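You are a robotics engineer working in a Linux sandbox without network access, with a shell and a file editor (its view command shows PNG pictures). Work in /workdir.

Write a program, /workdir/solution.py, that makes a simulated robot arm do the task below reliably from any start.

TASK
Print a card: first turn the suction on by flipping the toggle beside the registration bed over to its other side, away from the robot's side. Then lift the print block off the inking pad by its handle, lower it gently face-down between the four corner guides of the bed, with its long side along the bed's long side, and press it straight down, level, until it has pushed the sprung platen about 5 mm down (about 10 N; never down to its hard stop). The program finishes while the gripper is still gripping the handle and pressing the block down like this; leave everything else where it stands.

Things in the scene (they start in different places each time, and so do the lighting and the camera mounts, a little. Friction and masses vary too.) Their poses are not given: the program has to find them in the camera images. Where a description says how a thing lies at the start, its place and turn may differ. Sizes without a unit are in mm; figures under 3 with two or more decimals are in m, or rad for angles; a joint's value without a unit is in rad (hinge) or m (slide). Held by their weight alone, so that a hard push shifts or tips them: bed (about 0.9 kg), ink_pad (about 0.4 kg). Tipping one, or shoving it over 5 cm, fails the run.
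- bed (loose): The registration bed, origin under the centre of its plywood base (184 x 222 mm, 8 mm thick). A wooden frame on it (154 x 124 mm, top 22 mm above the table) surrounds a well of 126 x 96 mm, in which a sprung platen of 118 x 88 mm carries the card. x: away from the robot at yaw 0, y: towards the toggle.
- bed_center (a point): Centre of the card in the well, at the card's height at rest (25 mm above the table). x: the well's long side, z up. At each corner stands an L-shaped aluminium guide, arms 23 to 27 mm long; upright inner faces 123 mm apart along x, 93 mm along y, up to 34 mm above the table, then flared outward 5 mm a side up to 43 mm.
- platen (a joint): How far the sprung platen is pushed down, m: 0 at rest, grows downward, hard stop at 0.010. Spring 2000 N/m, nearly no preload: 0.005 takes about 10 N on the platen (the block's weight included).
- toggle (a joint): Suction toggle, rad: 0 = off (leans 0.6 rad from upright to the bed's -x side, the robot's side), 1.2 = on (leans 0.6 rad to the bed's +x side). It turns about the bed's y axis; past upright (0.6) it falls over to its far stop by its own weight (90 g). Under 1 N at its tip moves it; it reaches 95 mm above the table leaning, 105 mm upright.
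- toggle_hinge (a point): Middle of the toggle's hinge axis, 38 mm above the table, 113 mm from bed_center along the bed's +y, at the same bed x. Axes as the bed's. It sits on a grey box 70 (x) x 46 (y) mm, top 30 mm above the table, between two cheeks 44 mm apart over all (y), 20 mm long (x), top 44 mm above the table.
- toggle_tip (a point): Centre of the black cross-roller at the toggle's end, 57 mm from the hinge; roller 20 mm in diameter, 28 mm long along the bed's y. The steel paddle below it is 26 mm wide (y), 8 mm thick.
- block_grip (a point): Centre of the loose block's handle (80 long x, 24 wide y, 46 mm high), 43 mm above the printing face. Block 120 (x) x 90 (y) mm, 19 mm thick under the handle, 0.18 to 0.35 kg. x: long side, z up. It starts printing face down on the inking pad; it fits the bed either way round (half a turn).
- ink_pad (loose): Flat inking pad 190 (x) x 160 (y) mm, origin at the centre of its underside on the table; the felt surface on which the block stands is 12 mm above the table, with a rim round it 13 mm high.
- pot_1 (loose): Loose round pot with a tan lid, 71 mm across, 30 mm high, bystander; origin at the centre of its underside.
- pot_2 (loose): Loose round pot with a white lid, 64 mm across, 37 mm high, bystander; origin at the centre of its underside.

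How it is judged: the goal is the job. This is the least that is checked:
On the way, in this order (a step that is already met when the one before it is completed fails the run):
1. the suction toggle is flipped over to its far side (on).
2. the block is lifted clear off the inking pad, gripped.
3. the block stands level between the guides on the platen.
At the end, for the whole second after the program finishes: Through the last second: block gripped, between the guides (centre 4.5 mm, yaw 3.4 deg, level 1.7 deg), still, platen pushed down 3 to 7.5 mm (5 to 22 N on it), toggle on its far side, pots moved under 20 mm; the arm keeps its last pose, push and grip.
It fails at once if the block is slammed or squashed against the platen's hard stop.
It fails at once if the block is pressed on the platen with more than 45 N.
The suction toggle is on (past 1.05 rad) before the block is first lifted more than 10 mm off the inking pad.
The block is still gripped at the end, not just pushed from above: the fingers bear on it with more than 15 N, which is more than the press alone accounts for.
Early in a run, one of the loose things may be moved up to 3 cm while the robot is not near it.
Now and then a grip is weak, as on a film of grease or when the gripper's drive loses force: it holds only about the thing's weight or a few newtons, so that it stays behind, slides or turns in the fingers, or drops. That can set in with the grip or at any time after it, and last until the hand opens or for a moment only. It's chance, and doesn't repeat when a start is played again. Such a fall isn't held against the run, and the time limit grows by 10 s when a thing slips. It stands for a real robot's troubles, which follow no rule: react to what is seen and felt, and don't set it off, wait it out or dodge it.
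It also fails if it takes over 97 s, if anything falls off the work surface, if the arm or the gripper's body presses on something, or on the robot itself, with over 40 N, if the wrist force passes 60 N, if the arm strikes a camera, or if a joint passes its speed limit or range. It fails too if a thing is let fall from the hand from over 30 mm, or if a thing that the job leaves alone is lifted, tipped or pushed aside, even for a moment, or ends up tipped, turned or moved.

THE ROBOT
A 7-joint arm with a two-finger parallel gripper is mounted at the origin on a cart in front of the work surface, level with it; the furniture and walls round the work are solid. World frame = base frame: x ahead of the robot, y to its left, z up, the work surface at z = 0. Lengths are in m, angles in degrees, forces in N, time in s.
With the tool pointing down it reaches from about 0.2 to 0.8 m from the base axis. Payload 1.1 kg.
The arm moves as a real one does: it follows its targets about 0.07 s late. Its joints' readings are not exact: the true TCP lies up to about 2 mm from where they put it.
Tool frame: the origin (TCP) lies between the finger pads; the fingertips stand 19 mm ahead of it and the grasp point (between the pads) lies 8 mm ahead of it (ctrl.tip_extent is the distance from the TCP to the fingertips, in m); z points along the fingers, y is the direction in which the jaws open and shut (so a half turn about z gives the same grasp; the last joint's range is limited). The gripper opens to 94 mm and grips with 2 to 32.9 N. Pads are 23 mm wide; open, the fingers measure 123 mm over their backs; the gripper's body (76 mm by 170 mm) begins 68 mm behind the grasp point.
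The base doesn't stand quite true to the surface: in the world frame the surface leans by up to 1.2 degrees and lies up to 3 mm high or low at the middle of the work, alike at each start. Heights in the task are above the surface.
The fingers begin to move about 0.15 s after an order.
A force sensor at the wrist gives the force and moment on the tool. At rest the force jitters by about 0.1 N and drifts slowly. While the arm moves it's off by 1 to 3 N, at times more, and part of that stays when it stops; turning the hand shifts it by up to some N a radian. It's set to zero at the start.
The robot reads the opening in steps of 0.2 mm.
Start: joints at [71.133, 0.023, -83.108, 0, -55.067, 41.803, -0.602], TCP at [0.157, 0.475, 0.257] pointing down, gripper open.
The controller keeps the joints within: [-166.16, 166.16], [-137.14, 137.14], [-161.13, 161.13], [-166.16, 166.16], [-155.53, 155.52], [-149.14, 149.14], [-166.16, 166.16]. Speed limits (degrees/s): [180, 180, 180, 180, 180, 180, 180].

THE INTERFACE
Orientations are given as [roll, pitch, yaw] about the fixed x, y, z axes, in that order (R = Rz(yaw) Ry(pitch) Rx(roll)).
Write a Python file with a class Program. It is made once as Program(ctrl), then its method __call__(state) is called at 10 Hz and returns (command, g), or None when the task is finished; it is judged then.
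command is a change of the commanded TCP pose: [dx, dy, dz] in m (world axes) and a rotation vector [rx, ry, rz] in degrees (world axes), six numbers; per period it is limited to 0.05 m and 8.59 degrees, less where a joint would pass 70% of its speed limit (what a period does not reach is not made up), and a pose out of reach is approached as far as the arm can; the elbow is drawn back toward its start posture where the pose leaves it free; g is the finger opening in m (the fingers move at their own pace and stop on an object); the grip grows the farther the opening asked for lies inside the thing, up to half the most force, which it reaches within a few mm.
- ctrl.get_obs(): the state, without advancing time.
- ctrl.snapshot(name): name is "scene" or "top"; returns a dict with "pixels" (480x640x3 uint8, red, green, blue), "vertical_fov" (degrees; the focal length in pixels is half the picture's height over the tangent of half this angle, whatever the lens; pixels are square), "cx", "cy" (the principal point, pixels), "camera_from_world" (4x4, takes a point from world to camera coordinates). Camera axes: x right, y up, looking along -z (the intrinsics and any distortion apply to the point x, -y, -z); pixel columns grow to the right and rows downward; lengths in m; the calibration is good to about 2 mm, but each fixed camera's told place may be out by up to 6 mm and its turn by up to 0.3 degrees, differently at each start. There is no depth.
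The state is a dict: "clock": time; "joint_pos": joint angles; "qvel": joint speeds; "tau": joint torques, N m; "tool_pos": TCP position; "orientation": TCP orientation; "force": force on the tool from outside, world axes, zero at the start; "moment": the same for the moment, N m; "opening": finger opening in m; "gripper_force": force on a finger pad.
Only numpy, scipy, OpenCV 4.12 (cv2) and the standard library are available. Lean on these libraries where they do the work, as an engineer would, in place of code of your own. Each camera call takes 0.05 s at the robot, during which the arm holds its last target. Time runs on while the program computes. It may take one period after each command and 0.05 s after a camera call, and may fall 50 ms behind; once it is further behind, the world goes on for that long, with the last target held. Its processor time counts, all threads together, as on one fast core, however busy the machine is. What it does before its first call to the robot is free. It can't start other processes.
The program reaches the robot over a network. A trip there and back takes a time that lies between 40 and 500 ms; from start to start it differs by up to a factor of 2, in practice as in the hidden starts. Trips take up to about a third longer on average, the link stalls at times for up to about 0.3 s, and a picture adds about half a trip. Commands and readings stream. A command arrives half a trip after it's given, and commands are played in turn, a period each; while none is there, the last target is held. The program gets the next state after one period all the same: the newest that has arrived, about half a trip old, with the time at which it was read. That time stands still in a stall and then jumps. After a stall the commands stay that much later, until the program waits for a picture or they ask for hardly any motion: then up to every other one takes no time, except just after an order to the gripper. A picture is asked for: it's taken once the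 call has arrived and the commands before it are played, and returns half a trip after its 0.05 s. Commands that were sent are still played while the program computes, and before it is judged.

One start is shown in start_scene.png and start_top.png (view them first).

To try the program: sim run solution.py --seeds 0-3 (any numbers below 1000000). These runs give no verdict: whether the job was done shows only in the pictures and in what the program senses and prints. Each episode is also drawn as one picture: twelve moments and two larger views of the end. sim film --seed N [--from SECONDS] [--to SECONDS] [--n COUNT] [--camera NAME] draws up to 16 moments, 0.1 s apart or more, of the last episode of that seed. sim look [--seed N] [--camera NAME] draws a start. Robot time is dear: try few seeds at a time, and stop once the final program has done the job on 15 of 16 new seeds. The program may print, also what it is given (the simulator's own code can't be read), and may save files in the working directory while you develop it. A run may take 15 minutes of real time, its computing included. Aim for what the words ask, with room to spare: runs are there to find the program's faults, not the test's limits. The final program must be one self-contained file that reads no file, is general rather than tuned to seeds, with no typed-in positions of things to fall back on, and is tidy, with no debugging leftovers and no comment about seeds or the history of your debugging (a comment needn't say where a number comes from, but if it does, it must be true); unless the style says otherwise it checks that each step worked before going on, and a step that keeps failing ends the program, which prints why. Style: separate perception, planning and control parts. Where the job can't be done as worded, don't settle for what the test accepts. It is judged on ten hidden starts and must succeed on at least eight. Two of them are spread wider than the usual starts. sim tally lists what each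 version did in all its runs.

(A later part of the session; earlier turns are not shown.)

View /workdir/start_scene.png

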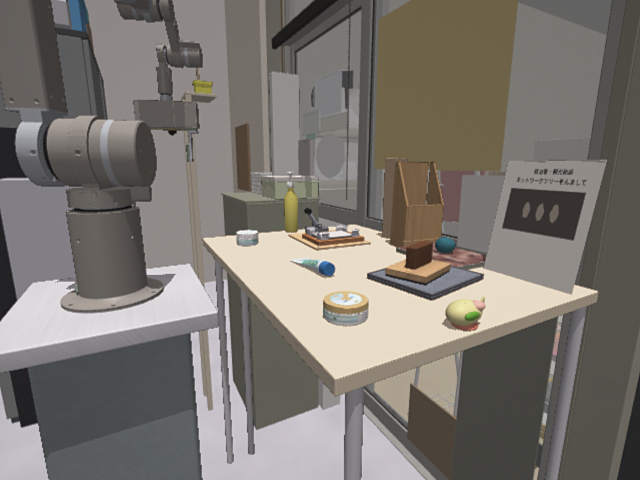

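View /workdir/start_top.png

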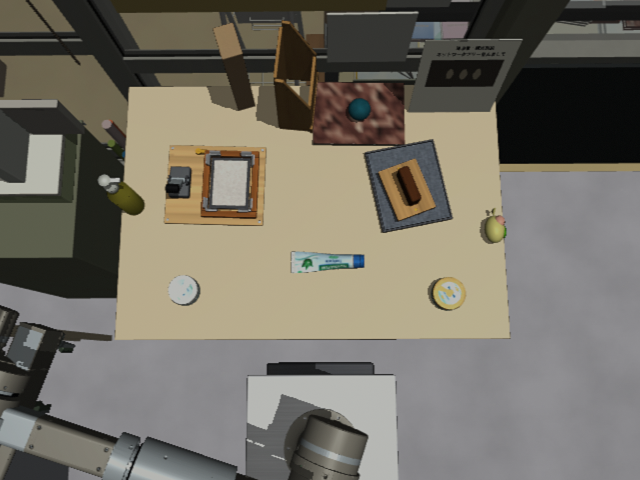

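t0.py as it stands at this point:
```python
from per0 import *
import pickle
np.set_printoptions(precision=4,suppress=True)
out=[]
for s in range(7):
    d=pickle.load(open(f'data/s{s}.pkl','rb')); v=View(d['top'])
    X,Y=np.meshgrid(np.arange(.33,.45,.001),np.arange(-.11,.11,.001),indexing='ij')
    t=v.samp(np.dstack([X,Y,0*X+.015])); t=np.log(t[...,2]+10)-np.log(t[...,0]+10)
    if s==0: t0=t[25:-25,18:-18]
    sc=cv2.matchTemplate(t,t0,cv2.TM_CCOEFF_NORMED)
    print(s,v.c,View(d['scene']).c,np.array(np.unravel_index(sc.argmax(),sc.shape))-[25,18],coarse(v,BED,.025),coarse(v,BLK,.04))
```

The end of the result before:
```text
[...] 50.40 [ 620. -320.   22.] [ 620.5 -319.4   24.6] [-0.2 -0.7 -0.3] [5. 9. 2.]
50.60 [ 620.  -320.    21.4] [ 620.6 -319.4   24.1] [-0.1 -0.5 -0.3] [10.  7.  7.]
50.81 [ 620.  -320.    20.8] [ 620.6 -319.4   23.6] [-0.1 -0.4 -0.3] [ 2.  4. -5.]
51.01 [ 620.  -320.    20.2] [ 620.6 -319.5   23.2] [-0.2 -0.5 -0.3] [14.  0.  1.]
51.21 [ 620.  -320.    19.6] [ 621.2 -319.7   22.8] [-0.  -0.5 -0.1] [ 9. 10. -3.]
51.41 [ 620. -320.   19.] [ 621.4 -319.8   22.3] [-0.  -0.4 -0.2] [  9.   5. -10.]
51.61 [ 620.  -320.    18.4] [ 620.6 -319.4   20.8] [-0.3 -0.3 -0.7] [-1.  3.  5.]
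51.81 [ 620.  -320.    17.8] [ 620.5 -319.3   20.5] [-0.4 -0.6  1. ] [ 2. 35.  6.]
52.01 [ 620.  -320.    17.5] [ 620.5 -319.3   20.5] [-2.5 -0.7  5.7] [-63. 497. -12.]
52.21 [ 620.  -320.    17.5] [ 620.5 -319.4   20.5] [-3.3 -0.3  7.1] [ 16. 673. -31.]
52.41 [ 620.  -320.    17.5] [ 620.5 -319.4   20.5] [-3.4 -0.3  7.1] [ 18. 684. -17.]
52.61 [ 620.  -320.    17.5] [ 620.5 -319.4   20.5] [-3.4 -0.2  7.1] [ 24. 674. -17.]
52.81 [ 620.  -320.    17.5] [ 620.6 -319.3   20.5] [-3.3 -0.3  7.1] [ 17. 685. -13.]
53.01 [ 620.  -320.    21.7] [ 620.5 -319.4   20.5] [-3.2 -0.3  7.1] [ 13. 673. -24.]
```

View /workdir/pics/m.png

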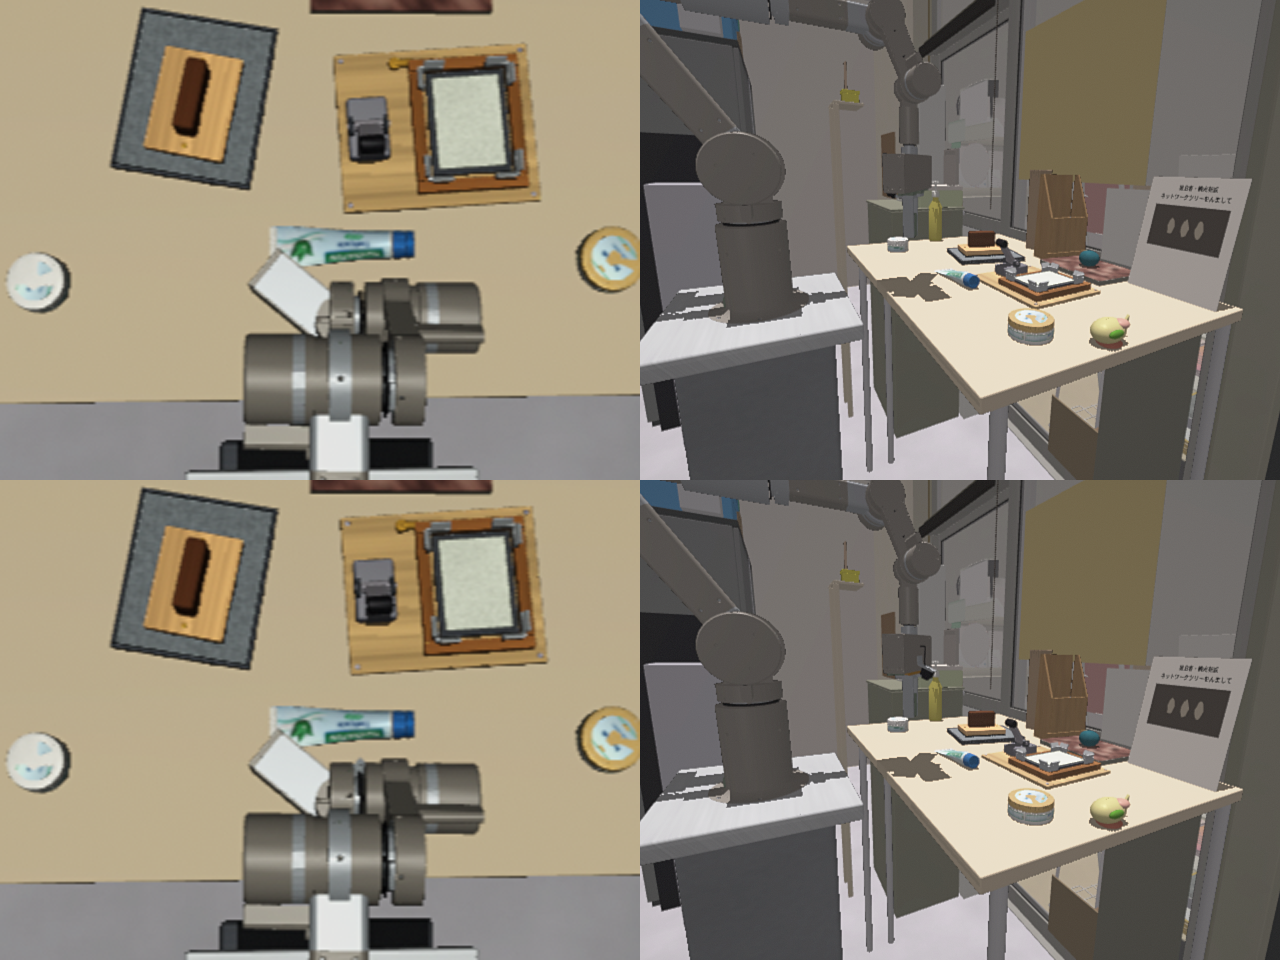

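```bash
cd /workdir; cat > p1.py <<'E'
"""Print a card: flip the suction toggle, then press the print block onto the bed.

The parts are geometry, perception, planning, control and the job that joins them.
Poses are 4x4 matrices in the surface frame (z = 0 on the leaning table), in m and rad.
The hand's frame lies at the TCP, with z up and y along the travel of the jaws.
"""
from collections import deque, namedtuple
from itertools import product

import cv2
import numpy as np
from scipy.spatial.transform import Rotation

MM = 0.001
DEG = np.pi / 180


class StepFailed(Exception):
    """A step could not be done; the message says why."""


# ---------------------------------------------------------------- geometry

def pose(x=0.0, y=0.0, z=0.0, roll=0.0, pitch=0.0, yaw=0.0):
    T = np.eye(4)
    T[:3, :3] = (cv2.Rodrigues(np.array([0.0, 0.0, yaw]))[0]
                 @ cv2.Rodrigues(np.array([roll, pitch, 0.0]))[0])
    T[:3, 3] = x, y, z
    return T


def apply(T, points):
    return np.asarray(points) @ T[:3, :3].T + T[:3, 3]


def yaw_of(T):
    return np.arctan2(T[1, 0], T[0, 0])


def tilt_of(T):
    return np.arccos(np.clip(T[2, 2], -1, 1))


def distance(A, B):
    return np.linalg.norm(A[:3, 3] - B[:3, 3])


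def turn_between(A, B):
    """Rotation vector that turns pose A into pose B."""
    return Rotation.from_matrix(B[:3, :3] @ A[:3, :3].T).as_rotvec()


def angle_between(A, B):
    return np.linalg.norm(turn_between(A, B))


inv = np.linalg.inv

# The table's lean against the robot's base, measured by touching it at four places.
WORLD_FROM_SURFACE = pose(z=9.5 * MM, roll=-0.0107, pitch=0.0182)
TOOL_IN_HAND = pose(pitch=np.pi)

# A box of a model. `top` and `scene` say which of its edges that camera follows ("lid",
# "outline", "all" or None); `shade` is +1 or -1 if it is lighter or darker than its surround.
Box = namedtuple("Box", "centre half top scene shade")


def box(length, width, bottom, height, x=0, y=0, top=None, scene=None, shade=0):
    """A Box from sizes in mm; it reaches from z = bottom up to z = height."""
    return Box(np.array([x, y, (bottom + height) / 2]) * MM,
               np.array([length, width, height - bottom]) * MM / 2, top, scene, shade)


# The bed's frame lies on the table under the card's centre, the block's in its printing face.
BED = [box(184, 222, 0, 8, y=34, scene="outline"),
       box(154, 124, 8, 22, top="outline", scene="all"),
       box(108, 78, 24.5, 25, top="lid", scene="lid", shade=1),
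       box(70, 46, 8, 30, y=113, top="outline", scene="outline", shade=-1)]
BED += [box(*size, 22, 43, x=sx * x, y=sy * y)
        for sx, sy in product((-1, 1), repeat=2)
        for size, x, y in (((27, 6), 52, 50), ((6, 25), 65, 38))]
BLOCK = [box(120, 90, 2, 20, top="lid", scene="all"),
         box(80, 24, 20, 66, top="outline", scene="outline", shade=-1)]
HAND_BODY = [box(42, 170, 65, 135, top="lid")]
WRIST = [box(300, 140, 136, 150, y=-35)]
FINGERS = [box(25, 15, -20, 65, y=y) for y in (-19.5, 19.5)]

CARD_Z = 25 * MM
GUIDE_Z = 43 * MM
FELT_Z = 12 * MM
PLATEN_RATE = 2000.0
TOGGLE_Y = 113 * MM
ROLLER_X, ROLLER_Z = 32 * MM, 85 * MM


# -------------------------------------------------------------- perception

class View:
    """One picture and its camera; `correction` makes up for the camera's misplacement."""

    def __init__(self, name, snapshot, correction):
        self.name = name
        self.image = snapshot["pixels"].astype(np.float32)
        focal = len(self.image) / 2 / np.tan(snapshot["vertical_fov"] * DEG / 2)
        K = np.array([[focal, 0, snapshot["cx"]], [0, focal, snapshot["cy"]], [0, 0, 1]])
        camera = np.asarray(snapshot["camera_from_world"]) @ WORLD_FROM_SURFACE @ correction
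        self.projection = K @ np.diag([1, -1, -1]) @ camera[:3]
        self.eye = inv(camera)[:3, 3]

    def project(self, points):
        h = apply(self.projection, points)
        return h[..., :2] / h[..., 2:]

    def colours(self, pixels):
        return cv2.remap(self.image, pixels.astype(np.float32), None, cv2.INTER_LINEAR,
                         borderMode=cv2.BORDER_REPLICATE)

    def slide_to_height(self, point, z):
        """The point at height z on the line of sight through `point`."""
        return self.eye + (point - self.eye) * (z - self.eye[2]) / (point[2] - self.eye[2])


def hidden(points, eye, boxes):
    """Which points have one of the boxes between them and the eye."""
    rays = eye - points + 1e-9
    covered = np.zeros(len(points), bool)
    for b in boxes:
        half = b.half - 0.2 * MM
        t0, t1 = (b.centre - half - points) / rays, (b.centre + half - points) / rays
        covered |= np.maximum(t0, t1).min(1) > np.maximum(np.minimum(t0, t1).max(1), 0)
    return covered


class Edges:
    """Points on those edges of a model that a view shows when the model is near pose T."""

    SPACING = 4 * MM
    STEP = 0.5  # pixels between the samples across an edge

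    def __init__(self, view, model, T, occluders=()):
        eye = apply(inv(T), view.eye)
        rows = np.vstack([row for b in model for row in self._box_edges(b, view.name, eye)])
        rows = rows[~hidden(rows[:, :3], eye, model)]
        for boxes, place in occluders:
            rows = rows[~hidden(apply(inv(place) @ T, rows[:, :3]),
                                apply(inv(place), view.eye), boxes)]
        self.view, self.points, self.shade = view, rows[:, :3], rows[:, 9:]
        here, ahead, centre = (view.project(apply(T, rows[:, i:i + 3])) for i in (0, 3, 6))
        normals = (ahead - here)[:, ::-1] * [1, -1]
        normals *= np.sign(np.sum(normals * (here - centre), 1, keepdims=True))
        self.normals = normals / (np.linalg.norm(normals, axis=1, keepdims=True) + 1e-9)

    def _box_edges(self, b, camera, eye):
        """Per edge, rows of: point, a point further along it, the box's centre, its shade."""
        axes = np.eye(3)
        for along, sign_i, sign_j in product(range(3), (-1, 1), (-1, 1)):
            faces = np.array([sign_i * axes[along - 1], sign_j * axes[along - 2]])
            middle = b.centre + faces.sum(0) * b.half
            facing = np.sum(faces @ (eye - middle) > 0)
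            wanted = {"lid": faces[:, 2].max() > 0, "outline": facing == 1, "all": facing > 0}
            if wanted.get(getattr(b, camera)):
                count = max(int(2 * b.half[along] / self.SPACING), 1)
                spots = np.linspace(-1, 1, count + 2)[1:-1, None] * b.half[along]
                points = middle + spots * axes[along]
                yield np.c_[points, points + MM * axes[along],
                            np.tile([*b.centre, b.shade], (count, 1))]

    def pixels(self, T):
        return self.view.project(apply(T, self.points))

    def contrast(self, T, reach):
        """Offsets across the edges, in pixels, and the picture's contrast at each."""
        offsets = np.arange(-reach - self.STEP, reach + 1.5 * self.STEP, self.STEP)
        colours = self.view.colours(self.pixels(T)[:, None]
                                    + offsets[:, None] * self.normals[:, None])
        drop = colours[:, :-2] - colours[:, 2:]
        size = np.sqrt(np.mean(drop ** 2, 2)) * (self.shade * drop.sum(2) >= 0)
        return offsets[1:-1], size / (colours.mean((1, 2))[:, None] + 20)

    def match(self, T, reach):
        """Offset of the picture's edge from each point, and how far to trust it."""
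        offsets, contrast = self.contrast(T, reach)
        left, mid, right = contrast[:, :-2], contrast[:, 1:-1], contrast[:, 2:]
        offsets = offsets[1:-1]
        peaks = mid * (mid >= left) * (mid > right) * np.exp(-0.5 * (offsets / reach) ** 2)
        best = np.arange(len(peaks)), peaks.argmax(1)
        bend = np.maximum(2 * mid[best] - left[best] - right[best], 1e-6)
        fine = np.clip((right[best] - left[best]) / (2 * bend), -0.5, 0.5)
        return offsets[best[1]] + self.STEP * fine, np.tanh(peaks[best] / 0.15) ** 2

    def support(self, T):
        """How well the picture bears out the edges at pose T, from 0 to 1."""
        contrast = self.contrast(T, 1.5)[1]
        ridge = contrast[:, 3] - (contrast[:, 0] + contrast[:, -1]) / 2
        return float(np.mean(np.tanh(np.maximum(ridge, 0) / 0.15)))


Fit = namedtuple("Fit", "support params poses")


def fit_edges(edge_sets, place, start, spread, reaches=(4, 3, 2, 1.5, 1.5)):
    """Fit the parameters of `place`, which gives a pose per edge set, to the pictures.

    Robust Gauss-Newton that matches the edges anew in each round; `spread` is how far
    each parameter is expected to lie from `start`.
    """
    start, spread = np.asarray(start, float), np.asarray(spread, float)

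    def across(u):
        return np.concatenate([np.sum(e.pixels(T) * e.normals, 1)
                               for e, T in zip(edge_sets, place(start + u * spread))])

    unit = np.eye(len(start))
    u = np.zeros(len(start))
    origin = across(u)
    J = np.stack([(across(0.01 * axis) - origin) / 0.01 for axis in unit], 1)
    for reach in reaches:
        offset, trust = np.hstack([e.match(T, reach)
                                   for e, T in zip(edge_sets, place(start + u * spread))])
        step = np.zeros(len(start))
        for scale in (reach, reach / 2, reach / 4, reach / 4):
            weighted = J.T * trust / (1 + ((offset - J @ step) / scale) ** 2)
            step = np.linalg.solve(weighted @ J + unit, weighted @ offset - u)
        u = u + step
    params = start + u * spread
    poses = place(params)
    return Fit(np.mean([e.support(T) for e, T in zip(edge_sets, poses)]), params, poses)


def best_fit(fits):
    return max(fits, key=lambda fit: fit.support)


# Rough looks from above: rectangles (centre y, length, width in mm) and their colours.
BED_SKETCH = [(34, 184, 222, (180, 145, 85)), (0, 154, 124, (125, 70, 30)),
              (0, 124, 94, (45, 48, 52)), (0, 108, 78, (195, 195, 185)),
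              (113, 70, 46, (75, 75, 80))]
BLOCK_SKETCH = [(0, 120, 90, (190, 145, 80)), (0, 86, 30, (60, 28, 15))]


def search(view, sketch, z, yaws):
    """Match a sketch over the arm's reach at height z: (correlation, point, yaw)."""
    cell = 5 * MM
    xs, ys = np.meshgrid(np.arange(0.2, 0.86, cell), np.arange(-0.54, 0.56, cell), indexing="ij")
    ground = np.dstack([xs, ys, np.full_like(xs, z)])

    def features(colours):
        r, g, b = np.moveaxis(np.log(np.float32(colours) + 15), -1, 0)
        return np.stack([(r + g + b) / 3, 2 * (r - g), g - b], -1)

    plan = features(view.colours(view.project(ground)))
    n = int(max(np.hypot(length / 2, abs(y) + width / 2) for y, length, width, _ in sketch)
            * MM / cell)
    gx, gy = np.mgrid[-n:n + 1, -n:n + 1] * cell / MM
    matches = []
    for yaw in yaws:
        u, v = gx * np.cos(yaw) + gy * np.sin(yaw), gy * np.cos(yaw) - gx * np.sin(yaw)
        drawing = np.zeros(gx.shape + (3,))
        for y, length, width, colour in sketch:
            drawing[(abs(u) < length / 2) & (abs(v - y) < width / 2)] = colour
        scores = cv2.matchTemplate(plan, features(drawing), cv2.TM_CCOEFF_NORMED,
                                   mask=np.uint8(drawing.any(2)))
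        _, score, _, (j, i) = cv2.minMaxLoc(np.nan_to_num(scores, posinf=0, neginf=0))
        matches.append((score, ground[i + n, j + n], yaw))
    return max(matches, key=lambda match: match[0])


def fit_flat(view, model, near):
    """Refine the place and yaw of a thing that lies level."""
    def place(q):
        return [near @ pose(q[0], q[1], yaw=q[2])]
    return fit_edges([Edges(view, model, near)], place, np.zeros(3), [0.02, 0.02, 0.2])


def find_bed(top):
    score, point, yaw = search(top, BED_SKETCH, CARD_Z, np.arange(-56, 57, 8) * DEG)
    fit = best_fit(fit_flat(top, BED, pose(*point[:2], yaw=yaw + turn * DEG))
                   for turn in (-4, 0, 4))
    return fit.poses[0] if score > 0.4 and fit.support > 0.5 else None


def find_block(top):
    """The block, supposing that it stands level on the inking pad."""
    score, point, yaw = search(top, BLOCK_SKETCH, 45 * MM, np.arange(-90, 90, 9) * DEG)
    fit = best_fit(fit_flat(top, BLOCK, pose(*point[:2], FELT_Z, yaw=yaw + turn * DEG))
                   for turn in (-5, 0, 5))
    return fit.poses[0] if score > 0.5 else None


def find_fallen_block(top, scene, rough):
    """The block at any height and tilt, from both cameras."""
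    handle = apply(rough, [0, 0, 43 * MM])

    def refine(near):
        edges = [Edges(view, BLOCK, near) for view in (top, scene)]
        return fit_edges(edges, lambda q: [near @ pose(*q)] * 2, np.zeros(6),
                         [0.01] * 3 + [0.15] * 3)

    starts = [(z, 0, 0) for z in (0, 12, 25, 40)]
    starts += [(z, lean * np.cos(a), lean * np.sin(a))
               for z, lean in ((10, 0.2), (22, 0.4), (34, 0.2))
               for a in np.arange(8) * np.pi / 4]
    fit = best_fit(refine(pose(*top.slide_to_height(handle, (z + 43) * MM),
                               roll, pitch, yaw_of(rough)) @ pose(z=-43 * MM))
                   for z, roll, pitch in starts)
    fit = refine(fit.poses[0])
    return fit.poses[0] if fit.support > 0.35 else None


def find_held_block(scene, hand, expected):
    """The block's pose in the hand's frame; it can only slide and turn between the pads."""
    def refine(start):
        def place(q):
            return [hand @ pose(pitch=q[2]) @ expected @ pose(x=q[0], z=q[1])]
        edges = Edges(scene, BLOCK, place(start)[0], [(FINGERS, hand)])
        return fit_edges([edges], place, start, [5 * MM, 5 * MM, 0.08], (3, 2, 1.5, 1.5))

    kept = refine([0, 0, 0])
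    slid = best_fit(refine([x * MM, z * MM, pitch]) for x, z, pitch in
                    product((-8, 8), (2, -6, -14, -22, -30), (-0.25, 0, 0.25)))
    fit = slid if slid.support > 1.15 * kept.support else kept
    return inv(hand) @ fit.poses[0] if fit.support > 0.25 else None


def top_correction(top, hand):
    """The shift that lines the top camera up with the end of the hand's body that it sees."""
    if np.cos(yaw_of(hand)) < 0:
        hand = hand @ pose(yaw=np.pi)
    edges = [Edges(top, HAND_BODY, hand, [(WRIST, hand)])]
    fit = best_fit(fit_edges(edges, lambda q: [pose(*q) @ hand], start, [0.01] * 2, (2, 2, 1.5))
                   for start in product(np.arange(-10, 11, 5) * MM, repeat=2))
    return fit.params if fit.support > 0.3 else None


def scene_correction(scene, things):
    """The motion that lines the scene camera up with (model, pose) pairs seen from above."""
    def motion(q):
        return pose(*scene.eye) @ pose(*q) @ pose(*-scene.eye)

    edges = [Edges(scene, model, T, things) for model, T in things]
    fit = best_fit(fit_edges(edges, lambda q: [motion(q) @ T for _, T in things],
                             [x, 0, z, 0, 0, 0], [4 * MM] * 3 + [0.25 * DEG] * 3)
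                   for x, z in product((-5 * MM, 0, 5 * MM), repeat=2))
    return motion(fit.params)


def toggle_is_on(views, bed):
    """Whether the black roller shows at its far stop rather than at its near one."""
    patch = np.array([list(product((-3, 0, 3), (-8, -4, 0, 4, 8), (-3, 0, 3)))]) * MM

    def brightness(view, side):
        points = apply(bed, patch + [side * ROLLER_X, TOGGLE_Y, ROLLER_Z])
        return np.log(np.median(view.colours(view.project(points)).max(2)) + 5)

    return sum(brightness(view, -1) - brightness(view, 1) for view in views) > 0.4
E
cat > t1.py <<'E'
from p1 import *
import p1,pickle,time
np.set_printoptions(precision=2,suppress=True,linewidth=200)
I=np.eye(4)
ob=p1.best_fit
def bf(f):
    r=ob(f); print('  sup %.2f'%r.support,end=''); return r
p1.best_fit=bf
def d6(T): return np.r_[T[:3,3]*1e3,Rotation.from_matrix(T[:3,:3]).as_euler('xyz',degrees=True)] if T is not None else None
def ov(v,model,T,occ=(),S=4,W=125,H=110):
    e=Edges(v,model,T,occ); px=e.pixels(T); o=np.round(px.mean(0)-[W/2,H/2]).astype(int)
    im=cv2.resize(v.image[o[1]:o[1]+H,o[0]:o[0]+W,::-1],None,fx=S,fy=S,interpolation=cv2.INTER_CUBIC).clip(0,255).astype(np.uint8)
    for p in (px-o+.5)*S-.5: cv2.circle(im,tuple(np.round(p).astype(int)),1,(0,255,0),-1)
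    return im
def sheet(ims,n,f='pics/m.png'):
    ims=ims+[0*ims[0]]*(-len(ims)%n); cv2.imwrite(f,np.vstack([np.hstack(ims[i:i+n]) for i in range(0,len(ims),n)]))
if __name__=='__main__':
  ims=[]
  for s in range(7):
    d=pickle.load(open(f'data/s{s}.pkl','rb')); t=time.process_time()
    top=View('top',d['top'],I); bed=find_bed(top); b=find_block(top)
    C=scene_correction(View('scene',d['scene'],I),[(BED,bed),(BLOCK,b)]); sc=View('scene',d['scene'],C)
    t1=time.process_time(); f=find_fallen_block(top,sc,b)
    print('\n',s,d6(bed),d6(b),d6(inv(bed)@C@bed),d6(inv(b)@f),toggle_is_on([top,sc],bed),'%.2f %.2f'%(t1-t,time.process_time()-t1))
    for m,T in((BED[1:2],bed),(BED[2:3],bed),(BED[3:4],bed),(BLOCK[:1],b),(BLOCK[1:],b)):
        e=Edges(top,m,T); o,w=e.match(T,2); p=(e.points-m[0].centre)/m[0].half
        print('   ',np.array([np.median(o[p[:,a]*sg>.999]) for a in(0,1) for sg in(1,-1)])*2.2,end='')
    print()
    if s in(0,2,4,6): ims+=[ov(top,BED,bed),ov(top,BLOCK,b),ov(sc,BED,bed),ov(sc,BLOCK,b)]
  sheet(ims,4)
E
python3 t1.py
```

View /workdir/pics/m.png

```text
  sup 0.61  sup 0.86  sup 0.61  sup 0.72
 0 [529.8  166.28   0.     0.     0.   -16.92] [ 574.38 -128.51   12.      0.      0.     14.36] [-1.44 -0.92  3.93  0.58  0.37  0.24] [ 0.26 -0.61 -1.17 -0.95  0.77  0.06] False 0.67 0.16
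    [ 0.02 -0.02  0.8   0.41]    [-1.34 -2.27  0.03 -3.  ]    [-0.68 -0.75 -1.29 -0.45]    [-0.12 -0.69  0.05  0.  ]    [-1.46 -1.   -1.44 -1.19]
  sup 0.64  sup 0.79  sup 0.66  sup 0.74
 1 [ 476.59 -229.      0.      0.      0.     15.34] [579.48 236.05  12.     0.     0.    -5.29] [ 8.12 -8.95 -4.3  -0.01 -0.25  0.07] [-0.34  0.12  0.31  0.25 -0.19 -0.04] False 0.63 0.15
    [ 0.17  0.04 -0.01  0.33]    [-1.59 -2.62 -3.33 -0.21]    [-0.68 -0.82  0.8   1.3 ]    [-0.63 -0.71 -0.37 -0.21]    [-2.02 -1.75 -1.68 -1.73]
  sup 0.66  sup 0.92  sup 0.64  sup 0.79
 2 [ 542.07 -187.01    0.      0.      0.      1.95] [540.45 146.2   12.     0.     0.     5.67] [-3.92  4.71 -3.84  0.04 -0.09  0.28] [-0.12  0.45 -0.14  0.84  0.34  0.13] False 0.63 0.15
    [0.22 0.23 0.16 1.67]    [-0.96 -2.35 -1.48 -1.35]    [-0.18 -0.85 -0.1  -1.13]    [-0.1  -0.41  0.17  0.04]    [-1.07 -1.41 -0.91 -0.72]
  sup 0.76  sup 0.85  sup 0.71  sup 0.80
 3 [ 530.28 -164.53    0.      0.      0.      2.93] [554.53 143.96  12.     0.     0.   -11.47] [ 3.06 11.45 -5.04 -0.31 -0.08  0.3 ] [-0.27  0.42 -0.16  0.82  0.7  -0.02] False 0.64 0.16
    [0.1  0.01 0.16 0.24]    [-1.15 -2.33 -1.64 -1.23]    [-0.39 -0.46 -0.46 -0.32]    [-0.74 -0.39 -0.24 -0.29]    [-1.75 -1.65 -1.07 -1.16]
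  sup 0.63  sup 0.76  sup 0.69  sup 0.73
 4 [568.39 179.06   0.     0.     0.   -14.79] [ 541.33 -168.81   12.      0.      0.     -6.45] [0.95 0.07 0.8  0.25 0.06 0.32] [ 0.49 -0.17 -0.44 -0.41  0.2   0.58] False 0.61 0.14
    [-0.26 -0.23 -0.31 -0.18]    [-1.83 -2.55 -1.2  -2.46]    [-0.97 -1.17 -1.54 -0.32]    [-1.09 -0.39 -0.6  -0.81]    [-1.58 -1.06 -0.57 -0.98]
  sup 0.63  sup 0.76  sup 0.71  sup 0.76
 5 [ 511.38 -244.17    0.      0.      0.     -7.66] [513.45 184.24  12.     0.     0.   -12.9 ] [ 7.15  4.33 -2.86 -0.21 -0.04  0.49] [-1.23  0.95  0.95  1.67  0.12 -0.32] False 0.65 0.15
    [-0.74 -0.46  0.1   0.28]    [-1.57 -2.49 -2.92 -0.69]    [-0.86 -0.53  0.33  0.41]    [-1.06 -0.39 -1.   -0.33]    [-1.87 -0.97 -0.96 -1.56]
  sup 0.61  sup 0.79  sup 0.71  sup 0.77
 6 [ 554.78 -244.83    0.      0.      0.      4.23] [578.62 164.26  12.     0.     0.    -4.2 ] [ 4.45  7.64  0.28 -0.12 -0.23  0.27] [-0.21  0.49  0.21  0.8   0.04  0.  ] False 0.61 0.14
    [0.59 0.35 0.08 0.38]    [-0.26 -3.11 -2.55 -0.8 ]    [-0.49 -0.97 -0.46  0.2 ]    [-0.76 -0.37 -0.52 -0.5 ]    [-1.37 -1.42 -0.96 -0.94]
```

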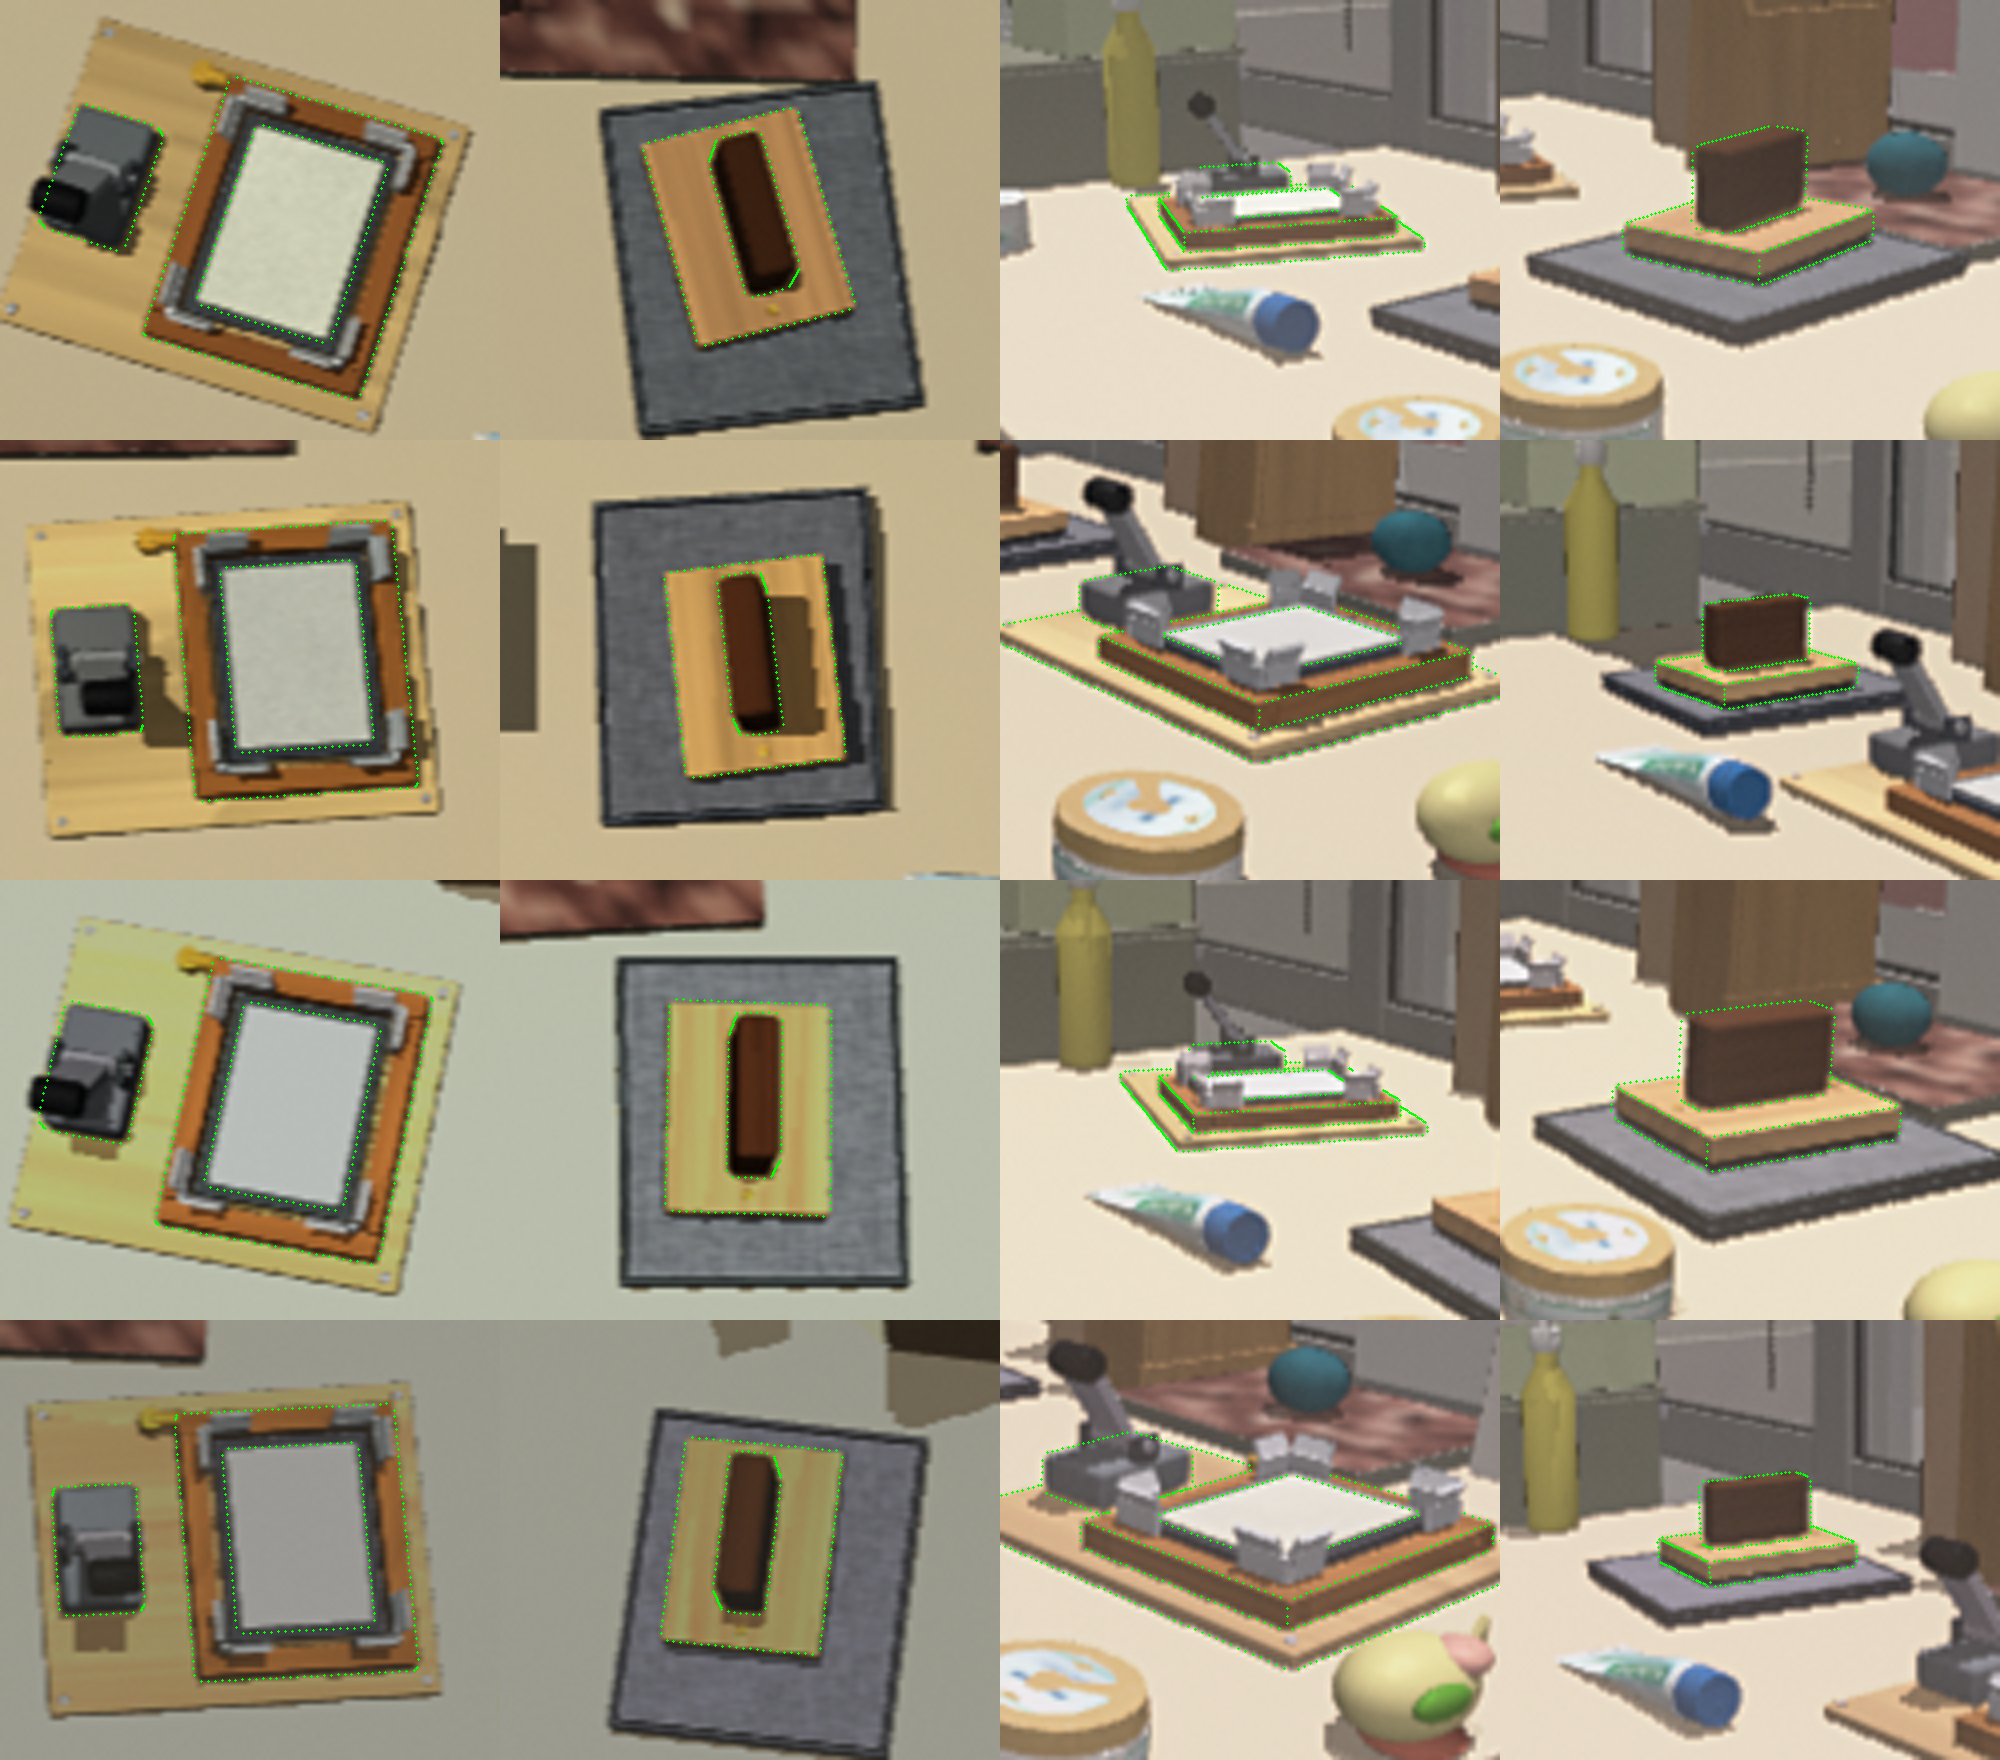

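```bash
cd /workdir; sed -i 's/box(108, 78, 24.5/box(105, 74, 24.5/; s/(0, 108, 78,/(0, 105, 74,/; s/box(120, 90, 2, 20/box(119.5, 89.5, 4, 20/; s/box(80, 24, 20, 66/box(78, 22, 20, 65.5/; s/^WRIST = .*/WRIST = [box(300, 140, 136, 150, y=-40)]/' p1.py
cat > t2.py <<'E'
from t1 import *
def hand(st):
    T=np.eye(4); T[:3,:3]=Rotation.from_euler('xyz',st['orientation'],degrees=True).as_matrix(); T[:3,3]=st['tool_pos']
    return inv(WORLD_FROM_SURFACE)@T@TOOL_IN_HAND
if __name__=='__main__':
  ims=[]
  for f,k in(('ex_0',1),('ex_1',1),('touch',0),('touch',1)):
    d=pickle.load(open(f'data/{f}.pkl','rb'))[1][k]; H=hand(d['st']); top=View('top',d['top'],I)
    q=top_correction(top,H); print(f,d6(H),q*1e3)
    if np.cos(yaw_of(H))<0: H=H@pose(yaw=np.pi)
    T=pose(*q)@H; e=Edges(top,HAND_BODY,T); o,c=e.contrast(T,5); p=e.points
    col=top.colours(e.pixels(T)[:,None]+o[:,None]*e.normals[:,None]).mean(2)
    for n,m in dict(L=p[:,1]>.0849,R=p[:,1]<-.0849,F=(p[:,0]>.0209)&(p[:,1]>.05),B=(p[:,0]<-.0209)&(p[:,1]>.06)).items(): print(n,np.median(col[m],0).round())
    ims.append(ov(top,HAND_BODY,T))
  for f in('ex_0','ex_1'):
    P=pickle.load(open(f'data/{f}.pkl','rb'))[1]
    Ct=pose(*top_correction(View('top',P[1]['top'],I),hand(P[1]['st'])))
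    top=View('top',P[0]['top'],Ct); bed=find_bed(top); b=find_block(top)
    C=scene_correction(View('scene',P[0]['scene'],I),[(BED,bed),(BLOCK,b)])
    g=inv(hand(P[3]['st']))@b; print('grip',d6(g)); g=pose(g[0,3],0,g[2,3],pitch=d6(g)[4]*DEG)
    for d in P[4:]:
        sc=View('scene',d['scene'],C); H=hand(d['st']); h=find_held_block(sc,H,g); print(d6(h)); ims.append(ov(sc,BLOCK,H@h,[(FINGERS,H)]))
    ims.append(ov(View('top',d['top'],Ct),BLOCK,H@h))
  sheet(ims,4)
E
python3 t2.py
```

View /workdir/pics/m.png

```text
  sup 0.37ex_0 [327.79 248.64 150.01   0.62  -1.16  -0.06] [-0.5  -6.52]
L [200. 199. 199. 199. 199. 199. 199. 198. 194. 183. 168. 155. 143. 140. 142. 141. 144. 153. 161. 169. 176.]
R [ 94.  96.  99. 102. 105.  93.  79.  59.  36.  31.  30.  30.  30.  34.  39.  45.  52.  55.  58.  59.  59.]
F [200. 200. 199. 199. 199. 200. 200. 200. 198. 195. 176. 159. 158. 158. 167. 175. 175. 176. 176. 175. 175.]
B [202. 202. 202. 202. 201. 190. 174. 137. 100.  77.  55.  56.  61.  75.  79.  82.  85.  87.  87.  89.  92.]
  sup 0.42ex_1 [327.81 248.59 150.     0.62  -1.16  -0.06] [ 5.05 -2.03]
L [203. 203. 203. 203. 203. 203. 203. 202. 196. 186. 172. 157. 147. 143. 144. 146. 150. 160. 169. 176. 179.]
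R [ 56.  53.  50.  50.  50.  47.  44.  41.  38.  37.  37.  37.  38.  44.  52.  61.  71. 101. 133. 156. 178.]
F [203. 203. 203. 203. 202. 202. 202. 203. 201. 199. 175. 149. 158. 168. 173. 179. 179. 179. 179. 179. 179.]
B [205. 205. 205. 206. 205. 202. 178. 153. 120.  89.  71.  66.  75.  86.  95. 101. 104. 104. 108. 112. 110.]
  sup 0.62touch [287.85  -0.88 126.57  -1.15   0.29 140.  ] [-2.76 -8.72]
L [218. 218. 218. 218. 217. 217. 218. 217. 213. 202. 184. 165. 153. 148. 148. 149. 147. 153. 160. 165. 167.]
R [121. 121. 121. 122. 122. 121. 121. 121. 121. 123. 121. 119. 116. 114. 112. 111. 109. 108. 107. 105. 106.]
F [217. 216. 216. 216. 216. 216. 216. 210. 199. 183. 167. 167. 169. 165. 174. 168. 168. 166. 165. 160. 154.]
B [219. 220. 220. 221. 221. 221. 219. 211. 190. 159. 118.  81.  63.  75. 113. 145. 163. 169. 169. 168. 168.]
  sup 0.62touch [287.59  -0.92 126.08   1.09  -0.45 -40.01] [-2.7  -8.95]
L [218. 218. 218. 218. 218. 219. 219. 218. 214. 201. 184. 166. 153. 149. 150. 150. 149. 152. 158. 164. 167.]
R [121. 122. 123. 121. 121. 121. 121. 122. 122. 120. 118. 116. 114. 112. 110. 109. 107. 105. 104. 103. 105.]
F [218. 218. 217. 217. 217. 217. 216. 211. 199. 182. 169. 168. 172. 169. 169. 169. 167. 165. 163. 159. 154.]
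B [220. 220. 220. 221. 221. 221. 218. 210. 189. 159. 117.  80.  66.  84. 119. 150. 164. 169. 169. 168. 168.]
  sup 0.37  sup 0.86  sup 0.93  sup 0.71grip [ -1.63   5.54 -57.57  -0.77   0.91   0.28]
  sup 0.53[ -2.14   0.   -56.37  -0.     2.42  -0.  ]
  sup 0.54[ -2.4    0.   -55.93   0.     2.9    0.  ]
  sup 0.51[ -1.07   0.   -59.06  -0.     0.76  -0.  ]
  sup 0.42  sup 0.72  sup 0.94  sup 0.55grip [ -4.41   6.7  -54.82  -0.4    1.18  -1.62]
  sup 0.43[ -8.75   0.   -54.03  -0.     4.01   0.  ]
  sup 0.42[ -6.9    0.   -55.73   0.     1.27   0.  ]
  sup 0.57[ -4.46   0.   -57.3    0.     1.5   -0.  ]
```

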